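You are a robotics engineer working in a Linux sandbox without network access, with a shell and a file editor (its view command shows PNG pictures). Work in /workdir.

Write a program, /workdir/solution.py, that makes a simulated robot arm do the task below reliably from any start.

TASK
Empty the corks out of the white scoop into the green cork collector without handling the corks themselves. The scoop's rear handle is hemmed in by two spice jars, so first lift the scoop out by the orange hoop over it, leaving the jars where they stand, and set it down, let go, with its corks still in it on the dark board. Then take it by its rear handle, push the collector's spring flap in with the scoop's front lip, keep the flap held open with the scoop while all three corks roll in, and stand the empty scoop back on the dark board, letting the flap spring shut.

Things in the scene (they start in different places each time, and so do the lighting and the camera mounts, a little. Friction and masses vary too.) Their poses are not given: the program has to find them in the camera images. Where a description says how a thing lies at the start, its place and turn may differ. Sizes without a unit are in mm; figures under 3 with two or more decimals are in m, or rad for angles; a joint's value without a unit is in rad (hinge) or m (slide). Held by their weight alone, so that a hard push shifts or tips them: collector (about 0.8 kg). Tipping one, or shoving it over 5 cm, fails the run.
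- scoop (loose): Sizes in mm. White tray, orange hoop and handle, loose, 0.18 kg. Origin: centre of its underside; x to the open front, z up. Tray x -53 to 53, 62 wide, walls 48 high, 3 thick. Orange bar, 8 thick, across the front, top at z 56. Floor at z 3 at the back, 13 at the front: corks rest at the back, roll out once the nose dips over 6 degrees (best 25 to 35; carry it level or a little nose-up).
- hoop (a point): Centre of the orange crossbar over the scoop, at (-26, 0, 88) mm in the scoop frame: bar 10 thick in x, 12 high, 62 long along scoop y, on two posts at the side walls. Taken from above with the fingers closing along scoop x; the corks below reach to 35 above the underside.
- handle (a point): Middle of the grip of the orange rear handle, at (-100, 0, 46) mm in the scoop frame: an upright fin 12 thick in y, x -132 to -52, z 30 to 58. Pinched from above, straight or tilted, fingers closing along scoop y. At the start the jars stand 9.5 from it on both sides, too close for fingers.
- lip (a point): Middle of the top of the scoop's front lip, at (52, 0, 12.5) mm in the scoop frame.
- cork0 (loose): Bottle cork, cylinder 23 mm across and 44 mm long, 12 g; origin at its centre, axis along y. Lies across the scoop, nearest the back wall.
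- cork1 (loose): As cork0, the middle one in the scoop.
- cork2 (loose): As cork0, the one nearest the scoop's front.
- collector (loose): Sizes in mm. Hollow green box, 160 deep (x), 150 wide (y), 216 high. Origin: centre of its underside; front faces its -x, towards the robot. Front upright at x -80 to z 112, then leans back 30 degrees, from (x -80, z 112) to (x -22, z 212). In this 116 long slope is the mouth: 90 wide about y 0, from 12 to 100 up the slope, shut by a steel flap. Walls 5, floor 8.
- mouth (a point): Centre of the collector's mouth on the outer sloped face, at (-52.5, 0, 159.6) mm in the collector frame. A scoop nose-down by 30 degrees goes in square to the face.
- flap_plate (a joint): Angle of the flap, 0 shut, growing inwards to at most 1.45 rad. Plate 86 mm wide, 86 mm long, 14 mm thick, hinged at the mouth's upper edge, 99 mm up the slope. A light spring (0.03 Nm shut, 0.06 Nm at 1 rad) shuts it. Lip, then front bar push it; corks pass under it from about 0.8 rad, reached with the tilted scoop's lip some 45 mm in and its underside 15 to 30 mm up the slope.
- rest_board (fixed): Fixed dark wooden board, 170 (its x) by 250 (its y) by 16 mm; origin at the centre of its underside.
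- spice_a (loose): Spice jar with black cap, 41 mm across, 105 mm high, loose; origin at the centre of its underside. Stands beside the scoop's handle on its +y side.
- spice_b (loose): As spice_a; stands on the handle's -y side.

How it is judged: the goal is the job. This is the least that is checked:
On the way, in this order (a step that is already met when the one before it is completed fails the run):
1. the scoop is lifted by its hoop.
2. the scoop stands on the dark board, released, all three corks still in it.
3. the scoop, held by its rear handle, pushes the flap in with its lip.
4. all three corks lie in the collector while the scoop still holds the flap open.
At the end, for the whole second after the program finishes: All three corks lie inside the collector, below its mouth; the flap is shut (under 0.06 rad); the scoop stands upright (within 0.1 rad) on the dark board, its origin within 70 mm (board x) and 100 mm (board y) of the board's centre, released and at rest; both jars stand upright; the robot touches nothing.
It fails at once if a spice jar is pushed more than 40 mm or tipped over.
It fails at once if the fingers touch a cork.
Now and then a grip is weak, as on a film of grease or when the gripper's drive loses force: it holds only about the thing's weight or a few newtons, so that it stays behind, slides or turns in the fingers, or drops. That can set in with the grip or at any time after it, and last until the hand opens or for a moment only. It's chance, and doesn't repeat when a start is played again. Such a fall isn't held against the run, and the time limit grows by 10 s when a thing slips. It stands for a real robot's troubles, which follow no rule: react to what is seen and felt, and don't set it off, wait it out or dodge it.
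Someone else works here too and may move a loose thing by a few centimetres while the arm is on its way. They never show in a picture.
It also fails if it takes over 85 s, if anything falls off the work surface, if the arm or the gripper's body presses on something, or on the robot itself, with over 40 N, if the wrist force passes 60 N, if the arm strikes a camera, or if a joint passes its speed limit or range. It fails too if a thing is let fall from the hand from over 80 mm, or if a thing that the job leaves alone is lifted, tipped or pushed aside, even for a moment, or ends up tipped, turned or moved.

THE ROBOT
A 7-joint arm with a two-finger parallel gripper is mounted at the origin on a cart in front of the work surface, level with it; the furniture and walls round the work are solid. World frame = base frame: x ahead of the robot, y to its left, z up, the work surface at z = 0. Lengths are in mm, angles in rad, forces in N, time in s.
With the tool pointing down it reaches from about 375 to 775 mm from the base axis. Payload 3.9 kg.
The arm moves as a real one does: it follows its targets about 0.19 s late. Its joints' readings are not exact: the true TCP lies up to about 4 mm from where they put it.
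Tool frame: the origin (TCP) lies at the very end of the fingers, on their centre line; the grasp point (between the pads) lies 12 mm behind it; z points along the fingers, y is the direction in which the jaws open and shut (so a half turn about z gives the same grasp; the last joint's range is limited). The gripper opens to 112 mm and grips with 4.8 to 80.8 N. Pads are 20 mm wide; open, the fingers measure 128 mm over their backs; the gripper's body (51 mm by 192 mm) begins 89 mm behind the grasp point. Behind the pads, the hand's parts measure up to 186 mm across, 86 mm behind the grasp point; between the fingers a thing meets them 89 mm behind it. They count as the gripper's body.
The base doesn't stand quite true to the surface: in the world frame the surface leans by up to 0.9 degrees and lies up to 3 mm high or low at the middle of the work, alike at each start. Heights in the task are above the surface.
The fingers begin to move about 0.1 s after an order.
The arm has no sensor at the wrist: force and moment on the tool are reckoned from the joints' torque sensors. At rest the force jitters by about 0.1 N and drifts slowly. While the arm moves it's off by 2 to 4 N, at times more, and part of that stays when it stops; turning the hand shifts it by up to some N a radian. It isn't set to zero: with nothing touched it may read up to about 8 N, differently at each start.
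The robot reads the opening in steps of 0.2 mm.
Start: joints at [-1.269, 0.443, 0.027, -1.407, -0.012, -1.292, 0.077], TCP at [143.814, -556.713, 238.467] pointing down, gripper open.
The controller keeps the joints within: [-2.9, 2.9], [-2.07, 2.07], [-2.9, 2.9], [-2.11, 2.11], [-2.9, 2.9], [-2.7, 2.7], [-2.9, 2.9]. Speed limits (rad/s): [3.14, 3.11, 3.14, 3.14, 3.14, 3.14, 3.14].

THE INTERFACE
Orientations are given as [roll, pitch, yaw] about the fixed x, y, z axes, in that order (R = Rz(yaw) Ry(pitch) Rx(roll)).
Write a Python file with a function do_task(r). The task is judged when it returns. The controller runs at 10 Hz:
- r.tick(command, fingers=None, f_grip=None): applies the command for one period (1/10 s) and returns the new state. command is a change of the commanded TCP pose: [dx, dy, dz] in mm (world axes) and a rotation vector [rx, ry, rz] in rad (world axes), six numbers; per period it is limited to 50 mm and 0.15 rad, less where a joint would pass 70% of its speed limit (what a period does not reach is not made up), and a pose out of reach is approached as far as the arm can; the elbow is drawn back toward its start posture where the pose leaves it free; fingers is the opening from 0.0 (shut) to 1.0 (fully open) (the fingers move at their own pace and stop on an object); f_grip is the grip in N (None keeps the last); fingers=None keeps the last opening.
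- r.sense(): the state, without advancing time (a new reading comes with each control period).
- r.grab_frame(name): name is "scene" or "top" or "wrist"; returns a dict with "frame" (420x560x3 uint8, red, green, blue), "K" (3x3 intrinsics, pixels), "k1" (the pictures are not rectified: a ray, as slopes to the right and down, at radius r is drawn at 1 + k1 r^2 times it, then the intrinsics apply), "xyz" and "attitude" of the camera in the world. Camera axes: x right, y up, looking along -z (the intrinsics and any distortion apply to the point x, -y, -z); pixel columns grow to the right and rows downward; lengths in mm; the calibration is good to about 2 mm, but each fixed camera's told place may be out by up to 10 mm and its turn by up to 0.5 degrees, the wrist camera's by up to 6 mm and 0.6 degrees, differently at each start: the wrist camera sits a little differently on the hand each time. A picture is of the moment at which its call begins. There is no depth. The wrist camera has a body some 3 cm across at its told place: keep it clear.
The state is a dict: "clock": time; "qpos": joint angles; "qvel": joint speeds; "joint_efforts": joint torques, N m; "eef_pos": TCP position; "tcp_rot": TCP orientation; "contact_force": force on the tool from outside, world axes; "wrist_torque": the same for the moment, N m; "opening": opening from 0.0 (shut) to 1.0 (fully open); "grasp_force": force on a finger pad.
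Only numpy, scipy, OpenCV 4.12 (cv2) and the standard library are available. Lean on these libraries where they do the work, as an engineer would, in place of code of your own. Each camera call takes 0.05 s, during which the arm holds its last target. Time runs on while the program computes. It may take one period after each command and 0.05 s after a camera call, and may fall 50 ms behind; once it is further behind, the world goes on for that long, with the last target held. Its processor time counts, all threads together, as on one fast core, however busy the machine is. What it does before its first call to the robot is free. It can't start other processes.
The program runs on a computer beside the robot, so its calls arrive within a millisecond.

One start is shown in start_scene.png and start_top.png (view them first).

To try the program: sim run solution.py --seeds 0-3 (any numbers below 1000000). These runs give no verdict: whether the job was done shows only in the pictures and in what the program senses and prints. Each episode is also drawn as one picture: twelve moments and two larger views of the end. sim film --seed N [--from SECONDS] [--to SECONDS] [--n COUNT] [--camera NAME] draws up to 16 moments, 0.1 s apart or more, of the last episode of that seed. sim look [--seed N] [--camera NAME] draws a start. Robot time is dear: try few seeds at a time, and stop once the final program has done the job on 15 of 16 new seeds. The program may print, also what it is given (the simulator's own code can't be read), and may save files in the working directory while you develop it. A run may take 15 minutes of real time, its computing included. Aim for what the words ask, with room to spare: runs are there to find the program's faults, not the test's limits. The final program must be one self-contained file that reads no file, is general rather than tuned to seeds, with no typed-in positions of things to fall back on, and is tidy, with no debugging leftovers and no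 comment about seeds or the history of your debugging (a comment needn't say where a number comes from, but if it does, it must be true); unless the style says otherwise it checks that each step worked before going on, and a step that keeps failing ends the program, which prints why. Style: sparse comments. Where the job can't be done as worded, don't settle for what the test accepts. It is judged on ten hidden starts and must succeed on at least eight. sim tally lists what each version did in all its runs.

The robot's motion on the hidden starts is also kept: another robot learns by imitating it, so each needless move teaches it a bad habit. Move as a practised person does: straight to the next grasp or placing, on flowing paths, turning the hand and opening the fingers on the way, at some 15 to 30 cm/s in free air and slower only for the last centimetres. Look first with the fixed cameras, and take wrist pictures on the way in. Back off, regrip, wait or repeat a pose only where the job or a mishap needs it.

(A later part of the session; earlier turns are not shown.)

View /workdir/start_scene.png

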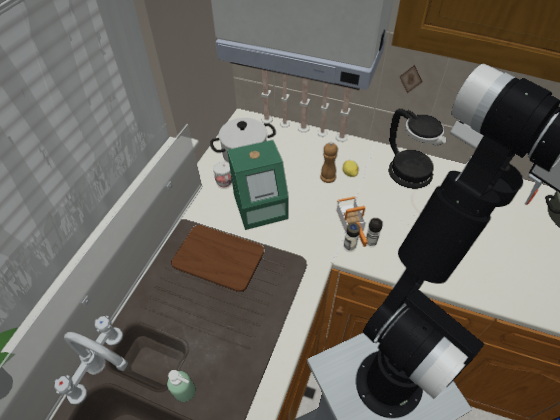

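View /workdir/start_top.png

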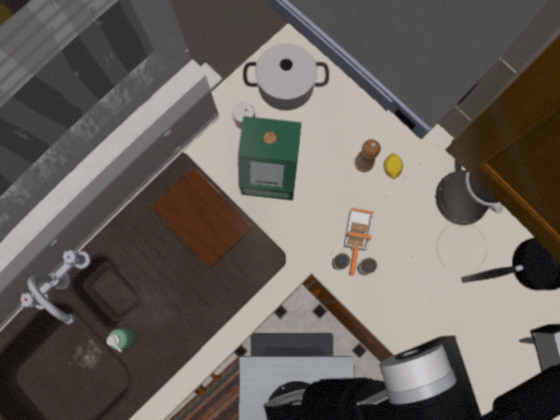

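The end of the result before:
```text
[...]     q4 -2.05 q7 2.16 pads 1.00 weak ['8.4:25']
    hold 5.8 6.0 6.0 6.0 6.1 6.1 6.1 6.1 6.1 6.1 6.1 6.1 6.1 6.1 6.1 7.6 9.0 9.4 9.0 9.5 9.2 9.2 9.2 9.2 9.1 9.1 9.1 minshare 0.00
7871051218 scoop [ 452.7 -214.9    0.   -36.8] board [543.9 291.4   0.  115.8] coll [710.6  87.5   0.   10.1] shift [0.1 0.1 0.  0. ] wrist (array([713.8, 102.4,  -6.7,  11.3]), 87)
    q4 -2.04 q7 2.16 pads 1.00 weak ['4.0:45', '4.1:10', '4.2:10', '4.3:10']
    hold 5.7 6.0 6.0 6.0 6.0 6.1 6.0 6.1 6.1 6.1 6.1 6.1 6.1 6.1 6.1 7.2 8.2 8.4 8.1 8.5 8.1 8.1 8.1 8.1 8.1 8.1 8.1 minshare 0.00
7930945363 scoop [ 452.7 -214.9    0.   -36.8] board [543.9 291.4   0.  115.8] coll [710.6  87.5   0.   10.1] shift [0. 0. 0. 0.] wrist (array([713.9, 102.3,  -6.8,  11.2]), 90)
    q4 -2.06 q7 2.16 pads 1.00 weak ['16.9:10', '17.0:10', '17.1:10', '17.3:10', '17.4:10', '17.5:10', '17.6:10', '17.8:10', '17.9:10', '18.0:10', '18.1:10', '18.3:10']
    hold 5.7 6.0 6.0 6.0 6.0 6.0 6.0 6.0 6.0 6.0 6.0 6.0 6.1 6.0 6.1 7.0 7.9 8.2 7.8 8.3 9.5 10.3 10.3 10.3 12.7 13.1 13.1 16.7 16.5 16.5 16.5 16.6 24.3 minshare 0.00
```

```bash
cd /workdir; python3 dev/show.py 7871051218 ft 3.6 6.4 | cut -c1-130; echo B; python3 dev/show.py 7792610057 f 5.5 12 | grep SCOOP; python3 dev/show.py 7792610057 t 9.8 11.2| cut -c1-100; echo D;  python3 dev/show.py 7930945363 ftp 16.8 22 | cut -c1-130
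```

View /workdir/dev/a.png

```text
9 3.83 wrist SCOOP 0.88 63 [ 456.6 -204.8   -4.4    0.     0.   -35.9] [-19.1  26.2 -66.4  11.7   0.   90. ]
10 4.08 wrist SCOOP 0.88 63 [ 455.9 -204.2   -4.1    0.1    0.1  -35.9] [-18.9  26.2 -66.2  11.7   0.   90. ]
11 4.33 wrist SCOOP 0.92 66 [ 454.6 -203.7   -3.2   -0.3    0.4  -35.9] [-23.   26.2 -80.   11.7   0.   90. ]
12 4.88 wrist SCOOP 0.95 76 [ 456.  -203.8   -4.4    0.     0.   -35.8] [ -29.5   25.2 -112.4   11.8   -0.1   90.1]
13 5.12 wrist SCOOP 0.95 75 [ 455.7 -204.1   -4.     0.     0.   -36. ] [ -29.1   25.2 -112.6   11.7    0.    89.9]
14 5.38 wrist SCOOP 0.93 78 [ 455.9 -204.1   -4.5    0.     0.   -35.9] [-23.1  22.7 -98.   11.4   0.4  90. ]
15 5.83 scene COLLE 1.00 84 [721.9  84.    0.    0.    0.    9.5] 
16 6.08 wrist SCOOP 0.86 64 [ 456.3 -204.3   -4.5    0.     0.   -36. ] [-18.3  26.1 -67.1  11.5   0.   90. ]
17 6.33 wrist SCOOP 0.86 64 [ 455.9 -204.1   -4.1    0.     0.   -35.9] [-18.1  26.1 -66.8  11.5   0.   90. ]
3.73 [0. 0. 0.] 0.00 [ 432.6 -194.3   64.9] [-1.2  3.9  2.3] w18.2 g0 q4 -1.90 [ 2.9 -2.8  3.7]
3.83 [0. 0. 0.] 0.00 [ 432.3 -193.8   64.5] [-0.7  4.   4.8] w9.0 g80 q4 -1.90 [ 1.5 -3.   4.2]
3.98 [-0.3 -0.3  3.5] 0.00 [ 431.9 -193.7   64.4] [-0.8  4.2  3.2] w9.0 g45 q4 -1.90 [ 2.  -3.7  4.1]
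4.08 [-0.4 -0.5  8. ] 0.00 [ 431.7 -193.2   64.6] [-1.9  3.3  0.7] w9.7 g10 q4 -1.90 [ 3.  -2.8  3.3]
4.22 [ 0.1  0.1 20.5] 0.00 [ 430.5 -193.5   68.8] [-1.7  4.6 -0.1] w9.9 g10 q4 -1.89 [ 3.  -3.5  4.6]
4.33 [ 0.   0.  15.9] 0.00 [ 430.4 -193.6   80. ] [-1.6  3.4  1. ] w9.9 g10 q4 -1.88 [ 3.3 -3.3  2.9]
4.47 [0. 0. 0.] 0.00 [ 432.4 -194.2  101.7] [-1.8  3.1  2.4] w2.6 g0 q4 -1.86 [ 2.6 -2.3  3.1]
4.58 [0. 0. 0.] 0.00 [ 432.8 -194.2  108.5] [-2.9  4.4  3.4] w10.2 g0 q4 -1.85 [ 3.2 -3.2  4.4]
4.67 [0. 0. 0.] 0.00 [ 432.4 -194.   110.7] [-2.6  3.9  3.1] w22.3 g0 q4 -1.85 [ 3.2 -3.3  3.9]
4.78 [0. 0. 0.] 0.00 [ 432.2 -194.   111.3] [-2.5  4.5  2.7] w34.6 g0 q4 -1.85 [ 3.2 -3.1  4.4]
4.88 [0. 0. 0.] 0.00 [ 432.2 -194.   111.7] [-2.2  4.6  2.4] w42.6 g0 q4 -1.85 [ 3.1 -2.8  4.3]
5.03 [ 0.   0.4 -3.5] 0.00 [ 432.3 -194.   112.1] [-2.2  4.5  3. ] w44.0 g0 q4 -1.85 [ 3.2 -3.4  4.4]
5.12 [  0.1   0.9 -10.4] 0.00 [ 432.1 -193.9  112.2] [-2.9  4.7  3.2] w44.0 g0 q4 -1.85 [ 3.4 -2.7  4.2]
5.28 [ -0.1   0.4 -16.5] 0.00 [ 436.  -193.9  106.9] [-1.5  3.4  3.8] w44.0 g0 q4 -1.85 [ 3.  -3.5  3.3]
5.38 [-0.  -0.  -7.9] 0.00 [ 435.  -193.1   95.9] [-2.9  3.7  1.9] w44.0 g0 q4 -1.86 [ 2.9 -2.4  3.8]
5.53 [ 0.  -0.  -8.9] 0.00 [ 432.8 -192.4   79.5] [-1.5  4.8  1.9] w44.0 g0 q4 -1.87 [ 3.2 -2.6  4.3]
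5.62 [ 0.  -0.  -0.5] 0.00 [ 432.7 -192.3   72.1] [-1.9  4.6  1.2] w44.0 g0 q4 -1.88 [ 2.9 -2.4  4.2]
5.72 [0. 0. 0.] 0.00 [ 432.3 -192.3   67.3] [-1.7  3.2  1.1] w44.0 g0 q4 -1.88 [ 2.8 -2.4  3. ]
5.83 [0. 0. 0.] 0.00 [ 432.4 -192.6   65.5] [-1.4  3.   1.7] w36.2 g0 q4 -1.89 [ 2.8 -2.6  2.9]
5.97 [0. 0. 0.] 0.00 [ 432.6 -192.6   65. ] [-1.5  2.8  2.5] w18.2 g0 q4 -1.89 [ 2.8 -3.2  2.6]
6.08 [0. 0. 0.] 0.00 [ 432.5 -192.5   64.9] [-1.4  2.6  4.1] w9.0 g80 q4 -1.89 [ 2.5 -3.   2.5]
6.22 [ 0.  -0.2  3.5] 0.00 [ 432.4 -192.5   64.9] [-0.2  1.7  4.7] w9.0 g80 q4 -1.89 [ 1.5 -4.6  2.3]
6.33 [ 0.  -0.3  7.9] 0.00 [ 432.1 -192.3   64.9] [-0.7  2.4  2.3] w9.0 g80 q4 -1.89 [ 2.  -4.5  3. ]
B
16 6.02 wrist SCOOP 0.85 63 [ 455.7 -203.9   -4.7    0.     0.   -35.9] [-18.4  26.2 -67.1  11.5   0.   90. ]
17 6.27 wrist SCOOP 0.88 65 [ 455.2 -203.8   -4.2    0.     0.   -35.9] [-18.2  26.2 -66.7  11.5   0.   90. ]
18 6.52 wrist SCOOP 0.85 63 [ 452.3 -203.6    9.9   -0.3    0.5  -35.9] [-18.4  26.2 -66.9  11.5   0.   90. ]
19 6.77 wrist SCOOP 0.84 62 [ 454.4 -204.    47.4   -0.2    0.2  -35.9] [-18.4  26.2 -66.8  11.5   0.   90. ]
20 7.02 wrist SCOOP 0.85 63 [ 455.8 -203.2   86.8   -0.2    0.2  -36.1] [-18.4  26.2 -66.8  11.5   0.   90. ]
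21 7.27 wrist SCOOP 0.84 62 [ 462.5 -193.3  112.3   -0.2   -0.   -36. ] [-18.2  26.2 -66.7  11.5   0.   90. ]
22 7.52 wrist SCOOP 0.84 62 [ 474.6 -153.1  117.5    0.1   -0.3  -32.6] [-18.2  26.2 -66.8  11.5   0.   90. ]
23 7.77 wrist SCOOP 0.88 65 [481.5 -95.4 118.8   0.1  -0.8 -24.8] [-18.4  26.2 -66.8  11.5   0.   90. ]
24 8.02 wrist SCOOP 0.85 63 [488.5 -35.5 119.5   0.1  -1.4 -16.3] [-18.3  26.2 -66.9  11.5   0.   90. ]
25 8.27 wrist SCOOP 0.86 63 [495.4  24.8 119.9   0.1  -1.6  -8.1] [-18.3  26.2 -66.8  11.5   0.   90. ]
26 8.52 wrist SCOOP 0.85 64 [508.7  86.7 114.7   0.1  -2.   -0.2] [-20.4  26.2 -73.2  11.5   0.   90. ]
27 8.77 wrist SCOOP 0.85 63 [521.5 146.9 113.7  -0.1  -1.8   7.5] [-20.6  26.2 -73.7  11.5   0.   90. ]
28 9.02 wrist SCOOP 0.88 66 [536.6 204.8 108.7  -0.1  -1.4  14.7] [-20.4  26.2 -73.2  11.5   0.   90. ]
29 9.27 wrist SCOOP 0.83 62 [551.6 257.1  87.1  -0.2  -0.6  21.2] [-20.3  26.2 -73.   11.5   0.   90. ]
30 9.52 wrist SCOOP 0.87 65 [558.1 291.7  55.   -0.1   0.2  25.3] [-20.2  26.2 -73.1  11.5   0.   90. ]
31 9.77 wrist SCOOP 0.88 66 [557.2 307.5  37.8   0.1  -0.3  26.9] [-20.2  26.2 -73.1  11.5   0.   90. ]
32 10.82 wrist SCOOP 0.80 66 [553.5 305.5  16.3   0.    0.   26.7] [-19.3  27.5 -72.   11.7  -0.1  89.8]
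33 11.07 wrist SCOOP 0.84 63 [553.5 305.4  16.3   0.    0.   26.6] [-20.3  27.5 -78.7  11.7  -0.3  89.7]
34 11.32 wrist SCOOP 0.79 64 [553.1 305.5  16.3   0.    0.   26.8] [ -24.    25.1 -100.    11.5    0.2   88.8]
35 11.57 wrist SCOOP 0.84 72 [552.6 305.3  16.3   0.    0.   27. ] [ -19.    31.3 -108.6   11.     1.3   80.9]
36 11.82 wrist SCOOP 0.67 45 [552.4 305.1  16.3   0.    0.   27. ] [  -3.3   39.6 -113.5    9.4    3.3   65.8]
36 11.82 wrist SCOOP 0.52 30 [543.  323.9  16.3   0.    0.   26.3] [ -22.    48.5 -110.1    9.3    3.4   65.1]
9.92 [-0.1  0.1 -2. ] 0.00 [534.3 289.8 103.3] [1.2 0.3 0.2] w9.2 g80 q4 -1.54 [ 5.   1.1 -1.1]
10.02 [-0.1  0.  -1.3] 0.00 [534.3 289.7 100.4] [0.2 0.3 0.4] w9.2 g80 q4 -1.54 [4.7 0.8 0.1]
10.12 [-0.   0.  -1.4] 0.00 [533.7 289.9  98.2] [-1.3  0.4  0.8] w9.2 g80 q4 -1.54 [5.2 1.3 1.1]
10.22 [-0.   0.  -1.4] 0.00 [533.2 289.9  96.4] [-0.9 -0.1  0.9] w9.2 g80 q4 -1.54 [5.2 1.2 0.8]
10.32 [-0.   0.  -1.4] 0.00 [532.7 289.9  94.6] [ 0.5 -0.6  0.9] w9.2 g80 q4 -1.54 [ 5.1  1.  -0.5]
10.42 [-0.   0.  -1.4] 0.00 [532.3 289.7  92.9] [ 0.1 -0.9  2.4] w9.2 g80 q4 -1.54 [ 4.6  0.5 -0.4]
10.52 [-0.   0.  -1.4] 0.00 [532.3 289.1  91.9] [-1.2 -1.  16.9] w9.2 g80 q4 -1.54 [ 1.5  0.3 -0.9]
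10.62 [0.  0.  3.5] 0.00 [532.3 289.1  91.9] [-1.5 -0.2 20.5] w9.2 g80 q4 -1.54 [ 1.1  0.6 -1.1]
10.72 [0. 0. 0.] 0.00 [531.  289.   90.6] [ 0.3 -1.3  2.4] w17.0 g0 q4 -1.54 [ 4.2  0.8 -0.5]
10.82 [0.  0.  3.5] 0.00 [531.2 289.3  90.8] [ 1.  -1.1  2.3] w28.9 g0 q4 -1.54 [ 4.   0.5 -1.1]
10.97 [ 0.   0.  16.8] 0.00 [532.5 290.5  93.1] [ 1.1 -1.3  2.6] w42.9 g0 q4 -1.53 [ 4.3  0.3 -0.9]
11.07 [0.  0.  7.5] 0.00 [531.2 289.6  97.6] [ 0.3 -0.8  1.5] w43.8 g0 q4 -1.53 [ 4.1  0.8 -0.5]
D
59 16.86 wrist SCOOP 0.83 48 [618.8  80.  129.5  -0.1  27.3  10. ] [ 85.9   0.6 -34.8   0.1   8.3   0.3]
60 17.11 wrist SCOOP 0.83 49 [590.   74.9 142.2  -0.2  24.    9.8] [ 85.    0.6 -36.5   0.1   9.5   0.3]
61 17.36 wrist SCOOP 0.82 50 [560.2  73.7 147.6  -0.3  19.3   9.9] [ 84.4   0.6 -37.7   0.1  10.3   0.3]
62 17.61 wrist SCOOP 0.82 50 [539.9  91.8 150.1  -0.2  10.1  11.3] [ 84.4   0.6 -37.7   0.1  10.3   0.3]
63 17.86 wrist SCOOP 0.79 48 [525.2 139.2 140.1  -0.1   1.3  15. ] [ 84.4   0.6 -37.7   0.1  10.3   0.3]
64 18.11 wrist SCOOP 0.61 49 [523.1 191.1 116.6  -0.1   1.   18.9] [ 82.5   0.6 -41.3   0.1  12.7   0.3]
64 18.11 wrist SCOOP 0.65 52 [522.5 190.9 114.9  -0.1   1.5  18.9] [ 81.5   0.6 -42.9   0.1  13.1   0.3]
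64 18.11 wrist SCOOP 0.65 52 [522.5 190.9 114.9  -0.1   1.5  18.9] [ 81.5   0.6 -42.9   0.1  13.1   0.3]
65 18.36 wrist SCOOP 0.59 51 [534.4 248.3  82.3  -0.1   5.2  23. ] [ 78.2   0.6 -48.    0.1  16.7   0.3]
65 18.36 wrist SCOOP 0.62 54 [534.2 248.2  82.4  -0.1   5.   23. ] [ 78.    0.6 -47.9   0.1  16.5   0.3]
65 18.36 wrist SCOOP 0.62 54 [534.1 248.2  82.4  -0.1   5.   23. ] [ 78.    0.6 -47.9   0.1  16.5   0.3]
66 18.61 wrist SCOOP 0.60 53 [547.6 289.9  55.   -0.    4.5  25.8] [ 78.    0.6 -48.    0.1  16.5   0.3]
66 18.61 wrist SCOOP 0.60 52 [547.4 289.8  55.3  -0.    4.5  25.8] [ 77.9   0.6 -47.7   0.1  16.6   0.3]
66 18.61 wrist SCOOP 0.58 63 [539.6 286.   38.1  -0.   12.3  25.8] [ 65.8   0.6 -62.6   0.1  24.3   0.3]
67 21.16 wrist SCOOP 0.86 89 [553.5 306.   19.    0.    0.   26.8] [  70.1    0.2 -109.1    0.1   12.6    0.3]
68 21.21 top COLLE 0.99 89 [710.6  87.5   0.    0.    0.   10.1] 
16.86 [-14.2  -1.7   1.4] 0.03 [550.   67.8 190.3] [ 6.8 -0.1 -0.9] w11.8 g10 q4 -1.20 [ 1.3 -1.3 -2.3]
17.01 [-21.6  -1.9  -0.4] 0.05 [531.   63.4 198.5] [ 6.2 -0.   0.1] w11.8 g10 q4 -1.30 [ 0.2  0.1 -2.7]
17.11 [-14.2  -1.   -0.5] 0.04 [517.9  62.4 198.9] [ 8.4  1.9 -0.3] w11.8 g10 q4 -1.38 [ 0.9 -2.3 -4.5]
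17.26 [-18.9  -0.5  -1.5] 0.08 [496.2  60.5 200.1] [ 7.3  1.6 -1. ] w11.8 g10 q4 -1.50 [-0.1 -1.1 -4.1]
17.36 [-10.5   6.4  -4.5] 0.07 [483.8  60.4 198.1] [ 8.6  0.4 -0.7] w11.8 g10 q4 -1.58 [ 0.4 -0.2 -3.7]
17.51 [-13.6  22.2 -13.5] 0.12 [465.5  64.  195.3] [6.  0.1 1.8] w11.8 g10 q4 -1.71 [-0.6  2.2 -3.5]
17.61 [ -6.4  17.9 -10.7] 0.07 [457.   75.2 187.6] [ 6.5  0.2 -0.9] w11.8 g10 q4 -1.81 [-0.7  0.8 -3.3]
17.76 [ -5.3  29.3 -17.8] 0.07 [442.6  98.9 174.7] [4.8 0.4 0.4] w11.8 g10 q4 -1.95 [-0.5  4.1 -2.8]
17.86 [  1.6  19.6 -11.3] 0.03 [438.9 116.  164.2] [6.1 0.5 1.8] w11.8 g10 q4 -2.01 [ 0.5  5.3 -2.4]
18.01 [  9.2  33.4 -15.1] 0.05 [436.2 142.3 150.5] [4.7 1.9 1. ] w11.8 g10 q4 -2.06 [-0.7  5.6 -3.9]
18.11 [ 7.9 21.9 -9.9] 0.03 [438.8 162.1 140.4] [5.3 0.2 1.8] w11.8 g10 q4 -2.06 [-0.9  6.1 -2.4]
18.26 [ 12.6  30.3 -15.5] 0.04 [446.4 194.3 123.5] [ 6.8  0.5 -0.5] w11.8 g10 q4 -2.03 [-0.9  3.9 -2. ]
18.36 [  7.1  15.6 -13.5] 0.02 [455.  214.5 113.7] [6.9 2.  1. ] w11.8 g10 q4 -2.01 [-0.8  4.2 -3.2]
18.51 [  3.    7.  -12.8] 0.01 [465.8 242.   95.8] [7.  3.3 1.3] w11.8 g10 q4 -1.97 [ 0.4  5.  -3.1]
18.61 [-0.1 -0.  -5.8] 0.00 [469.9 252.3  85.7] [7.1 2.9 1.2] w11.8 g10 q4 -1.96 [-0.5  4.4 -3.4]
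18.76 [-0.1 -0.  -9.9] 0.00 [471.4 263.6  72.8] [5.5 3.3 0.4] w11.8 g10 q4 -1.96 [-0.3  5.5 -3. ]
18.86 [-0.  -0.  -1.6] 0.00 [473.5 266.7  67.1] [4.9 3.2 0.9] w11.8 g10 q4 -1.96 [-0.5  4.8 -3. ]
18.96 [-0.  -0.  -1.1] 0.00 [475.5 267.2  62.4] [6.4 2.8 1.3] w11.8 g10 q4 -1.96 [-0.6  4.8 -3.1]
19.06 [-0.  -0.  -1.2] 0.00 [475.3 266.5  59.1] [6.2 2.  0.3] w11.8 g10 q4 -1.96 [-1.2  4.4 -2.7]
19.16 [-0.  -0.  -1.3] 0.00 [474.4 266.3  56.8] [5.9 1.4 0.9] w11.8 g10 q4 -1.97 [-1.2  5.1 -2.2]
19.26 [-0.  -0.  -1.4] 0.00 [474.  266.2  55.1] [5.6 2.3 0.8] w11.8 g10 q4 -1.97 [-1.   4.7 -2.8]
19.36 [-0.  -0.  -1.4] 0.00 [473.7 266.1  53.5] [6.1 2.2 1.5] w11.8 g10 q4 -1.97 [-1.   5.3 -2.9]
19.46 [-0.  -0.  -1.4] 0.00 [473.4 266.   52. ] [5.6 2.3 1.9] w11.8 g10 q4 -1.97 [-0.8  5.  -2.8]
19.56 [-0.  -0.  -1.4] 0.00 [473.5 266.   50.6] [6.2 2.3 2.8] w11.8 g10 q4 -1.97 [-0.2  3.  -3.1]
19.66 [-0.  -0.  -1.4] 0.00 [473.4 266.   49.2] [5.5 3.  3.2] w11.8 g10 q4 -1.97 [ 0.1  3.4 -3.6]
19.76 [-0.  -0.  -0.7] 0.00 [473.3 265.9  47.7] [5.5 2.6 2.8] w11.8 g10 q4 -1.97 [ 0.   3.2 -3.2]
19.86 [-0.  -0.  -0.3] 0.00 [473.1 265.8  46.5] [4.9 2.5 2.4] w11.8 g10 q4 -1.97 [-0.   2.8 -3.1]
19.96 [-0.8 -0.4 -3.4] 0.00 [472.8 265.7  45.5] [4.5 2.7 2.8] w11.8 g10 q4 -1.97 [-0.   3.3 -3.1]
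20.06 [-1.2 -0.6 -6. ] 0.00 [473.2 265.9  44.2] [3.9 2.9 2.5] w11.8 g10 q4 -1.97 [-0.1  2.4 -3.1]
20.16 [-0.1 -0.1 -0.8] 0.00 [472.6 265.6  40.7] [3.2 1.4 8.1] w11.8 g10 q4 -1.97 [-0.4  4.  -2.6]
20.26 [0. 0. 6.] 0.00 [471.5 264.9  37.6] [5.5 1.4 5.9] w11.8 g10 q4 -1.97 [ 0.1  2.8 -2.5]
20.36 [0. 0. 0.] 0.00 [470.9 264.7  37.3] [6.5 1.1 2.3] w19.7 g0 q4 -1.97 [-0.5  3.4 -2.2]
20.46 [0.  0.  3.5] 0.00 [470.2 264.3  37.2] [6.8 1.2 1.9] w31.5 g0 q4 -1.97 [-0.4  2.6 -1.9]
20.56 [ 0.   0.  10.5] 0.00 [467.9 262.6  37.7] [5.8 0.7 1.5] w41.9 g0 q4 -1.97 [-0.7  3.7 -1.9]
20.66 [ 0.   0.  15.7] 0.00 [468.  262.5  44.3] [4.9 2.9 0.7] w43.8 g0 q4 -1.97 [-0.4  2.6 -3.3]
20.76 [ 0.  0. 16.] 0.00 [469.4 263.5  57.2] [6.2 2.  1.9] w44.0 g0 q4 -1.96 [-0.3  2.9 -2.7]
20.86 [ 0.   0.  15.7] 0.00 [470.2 264.1  72.3] [5.7 2.2 2.4] w44.0 g0 q4 -1.94 [-0.2  3.2 -2.6]
20.96 [ 0.   0.  10.3] 0.00 [470.5 264.3  87.7] [6.4 2.  2.8] w44.0 g0 q4 -1.93 [-0.2  3.2 -2.6]
21.06 [0.  0.  3.3] 0.00 [470.8 264.5 101.2] [5.4 1.4 2.9] w44.0 g0 q4 -1.92 [-0.4  3.1 -1.9]
21.16 [0. 0. 0.] 0.00 [471.  264.7 110.1] [6.5 0.4 2.5] w44.0 g0 q4 -1.91 [-0.5  2.5 -1.4]
```

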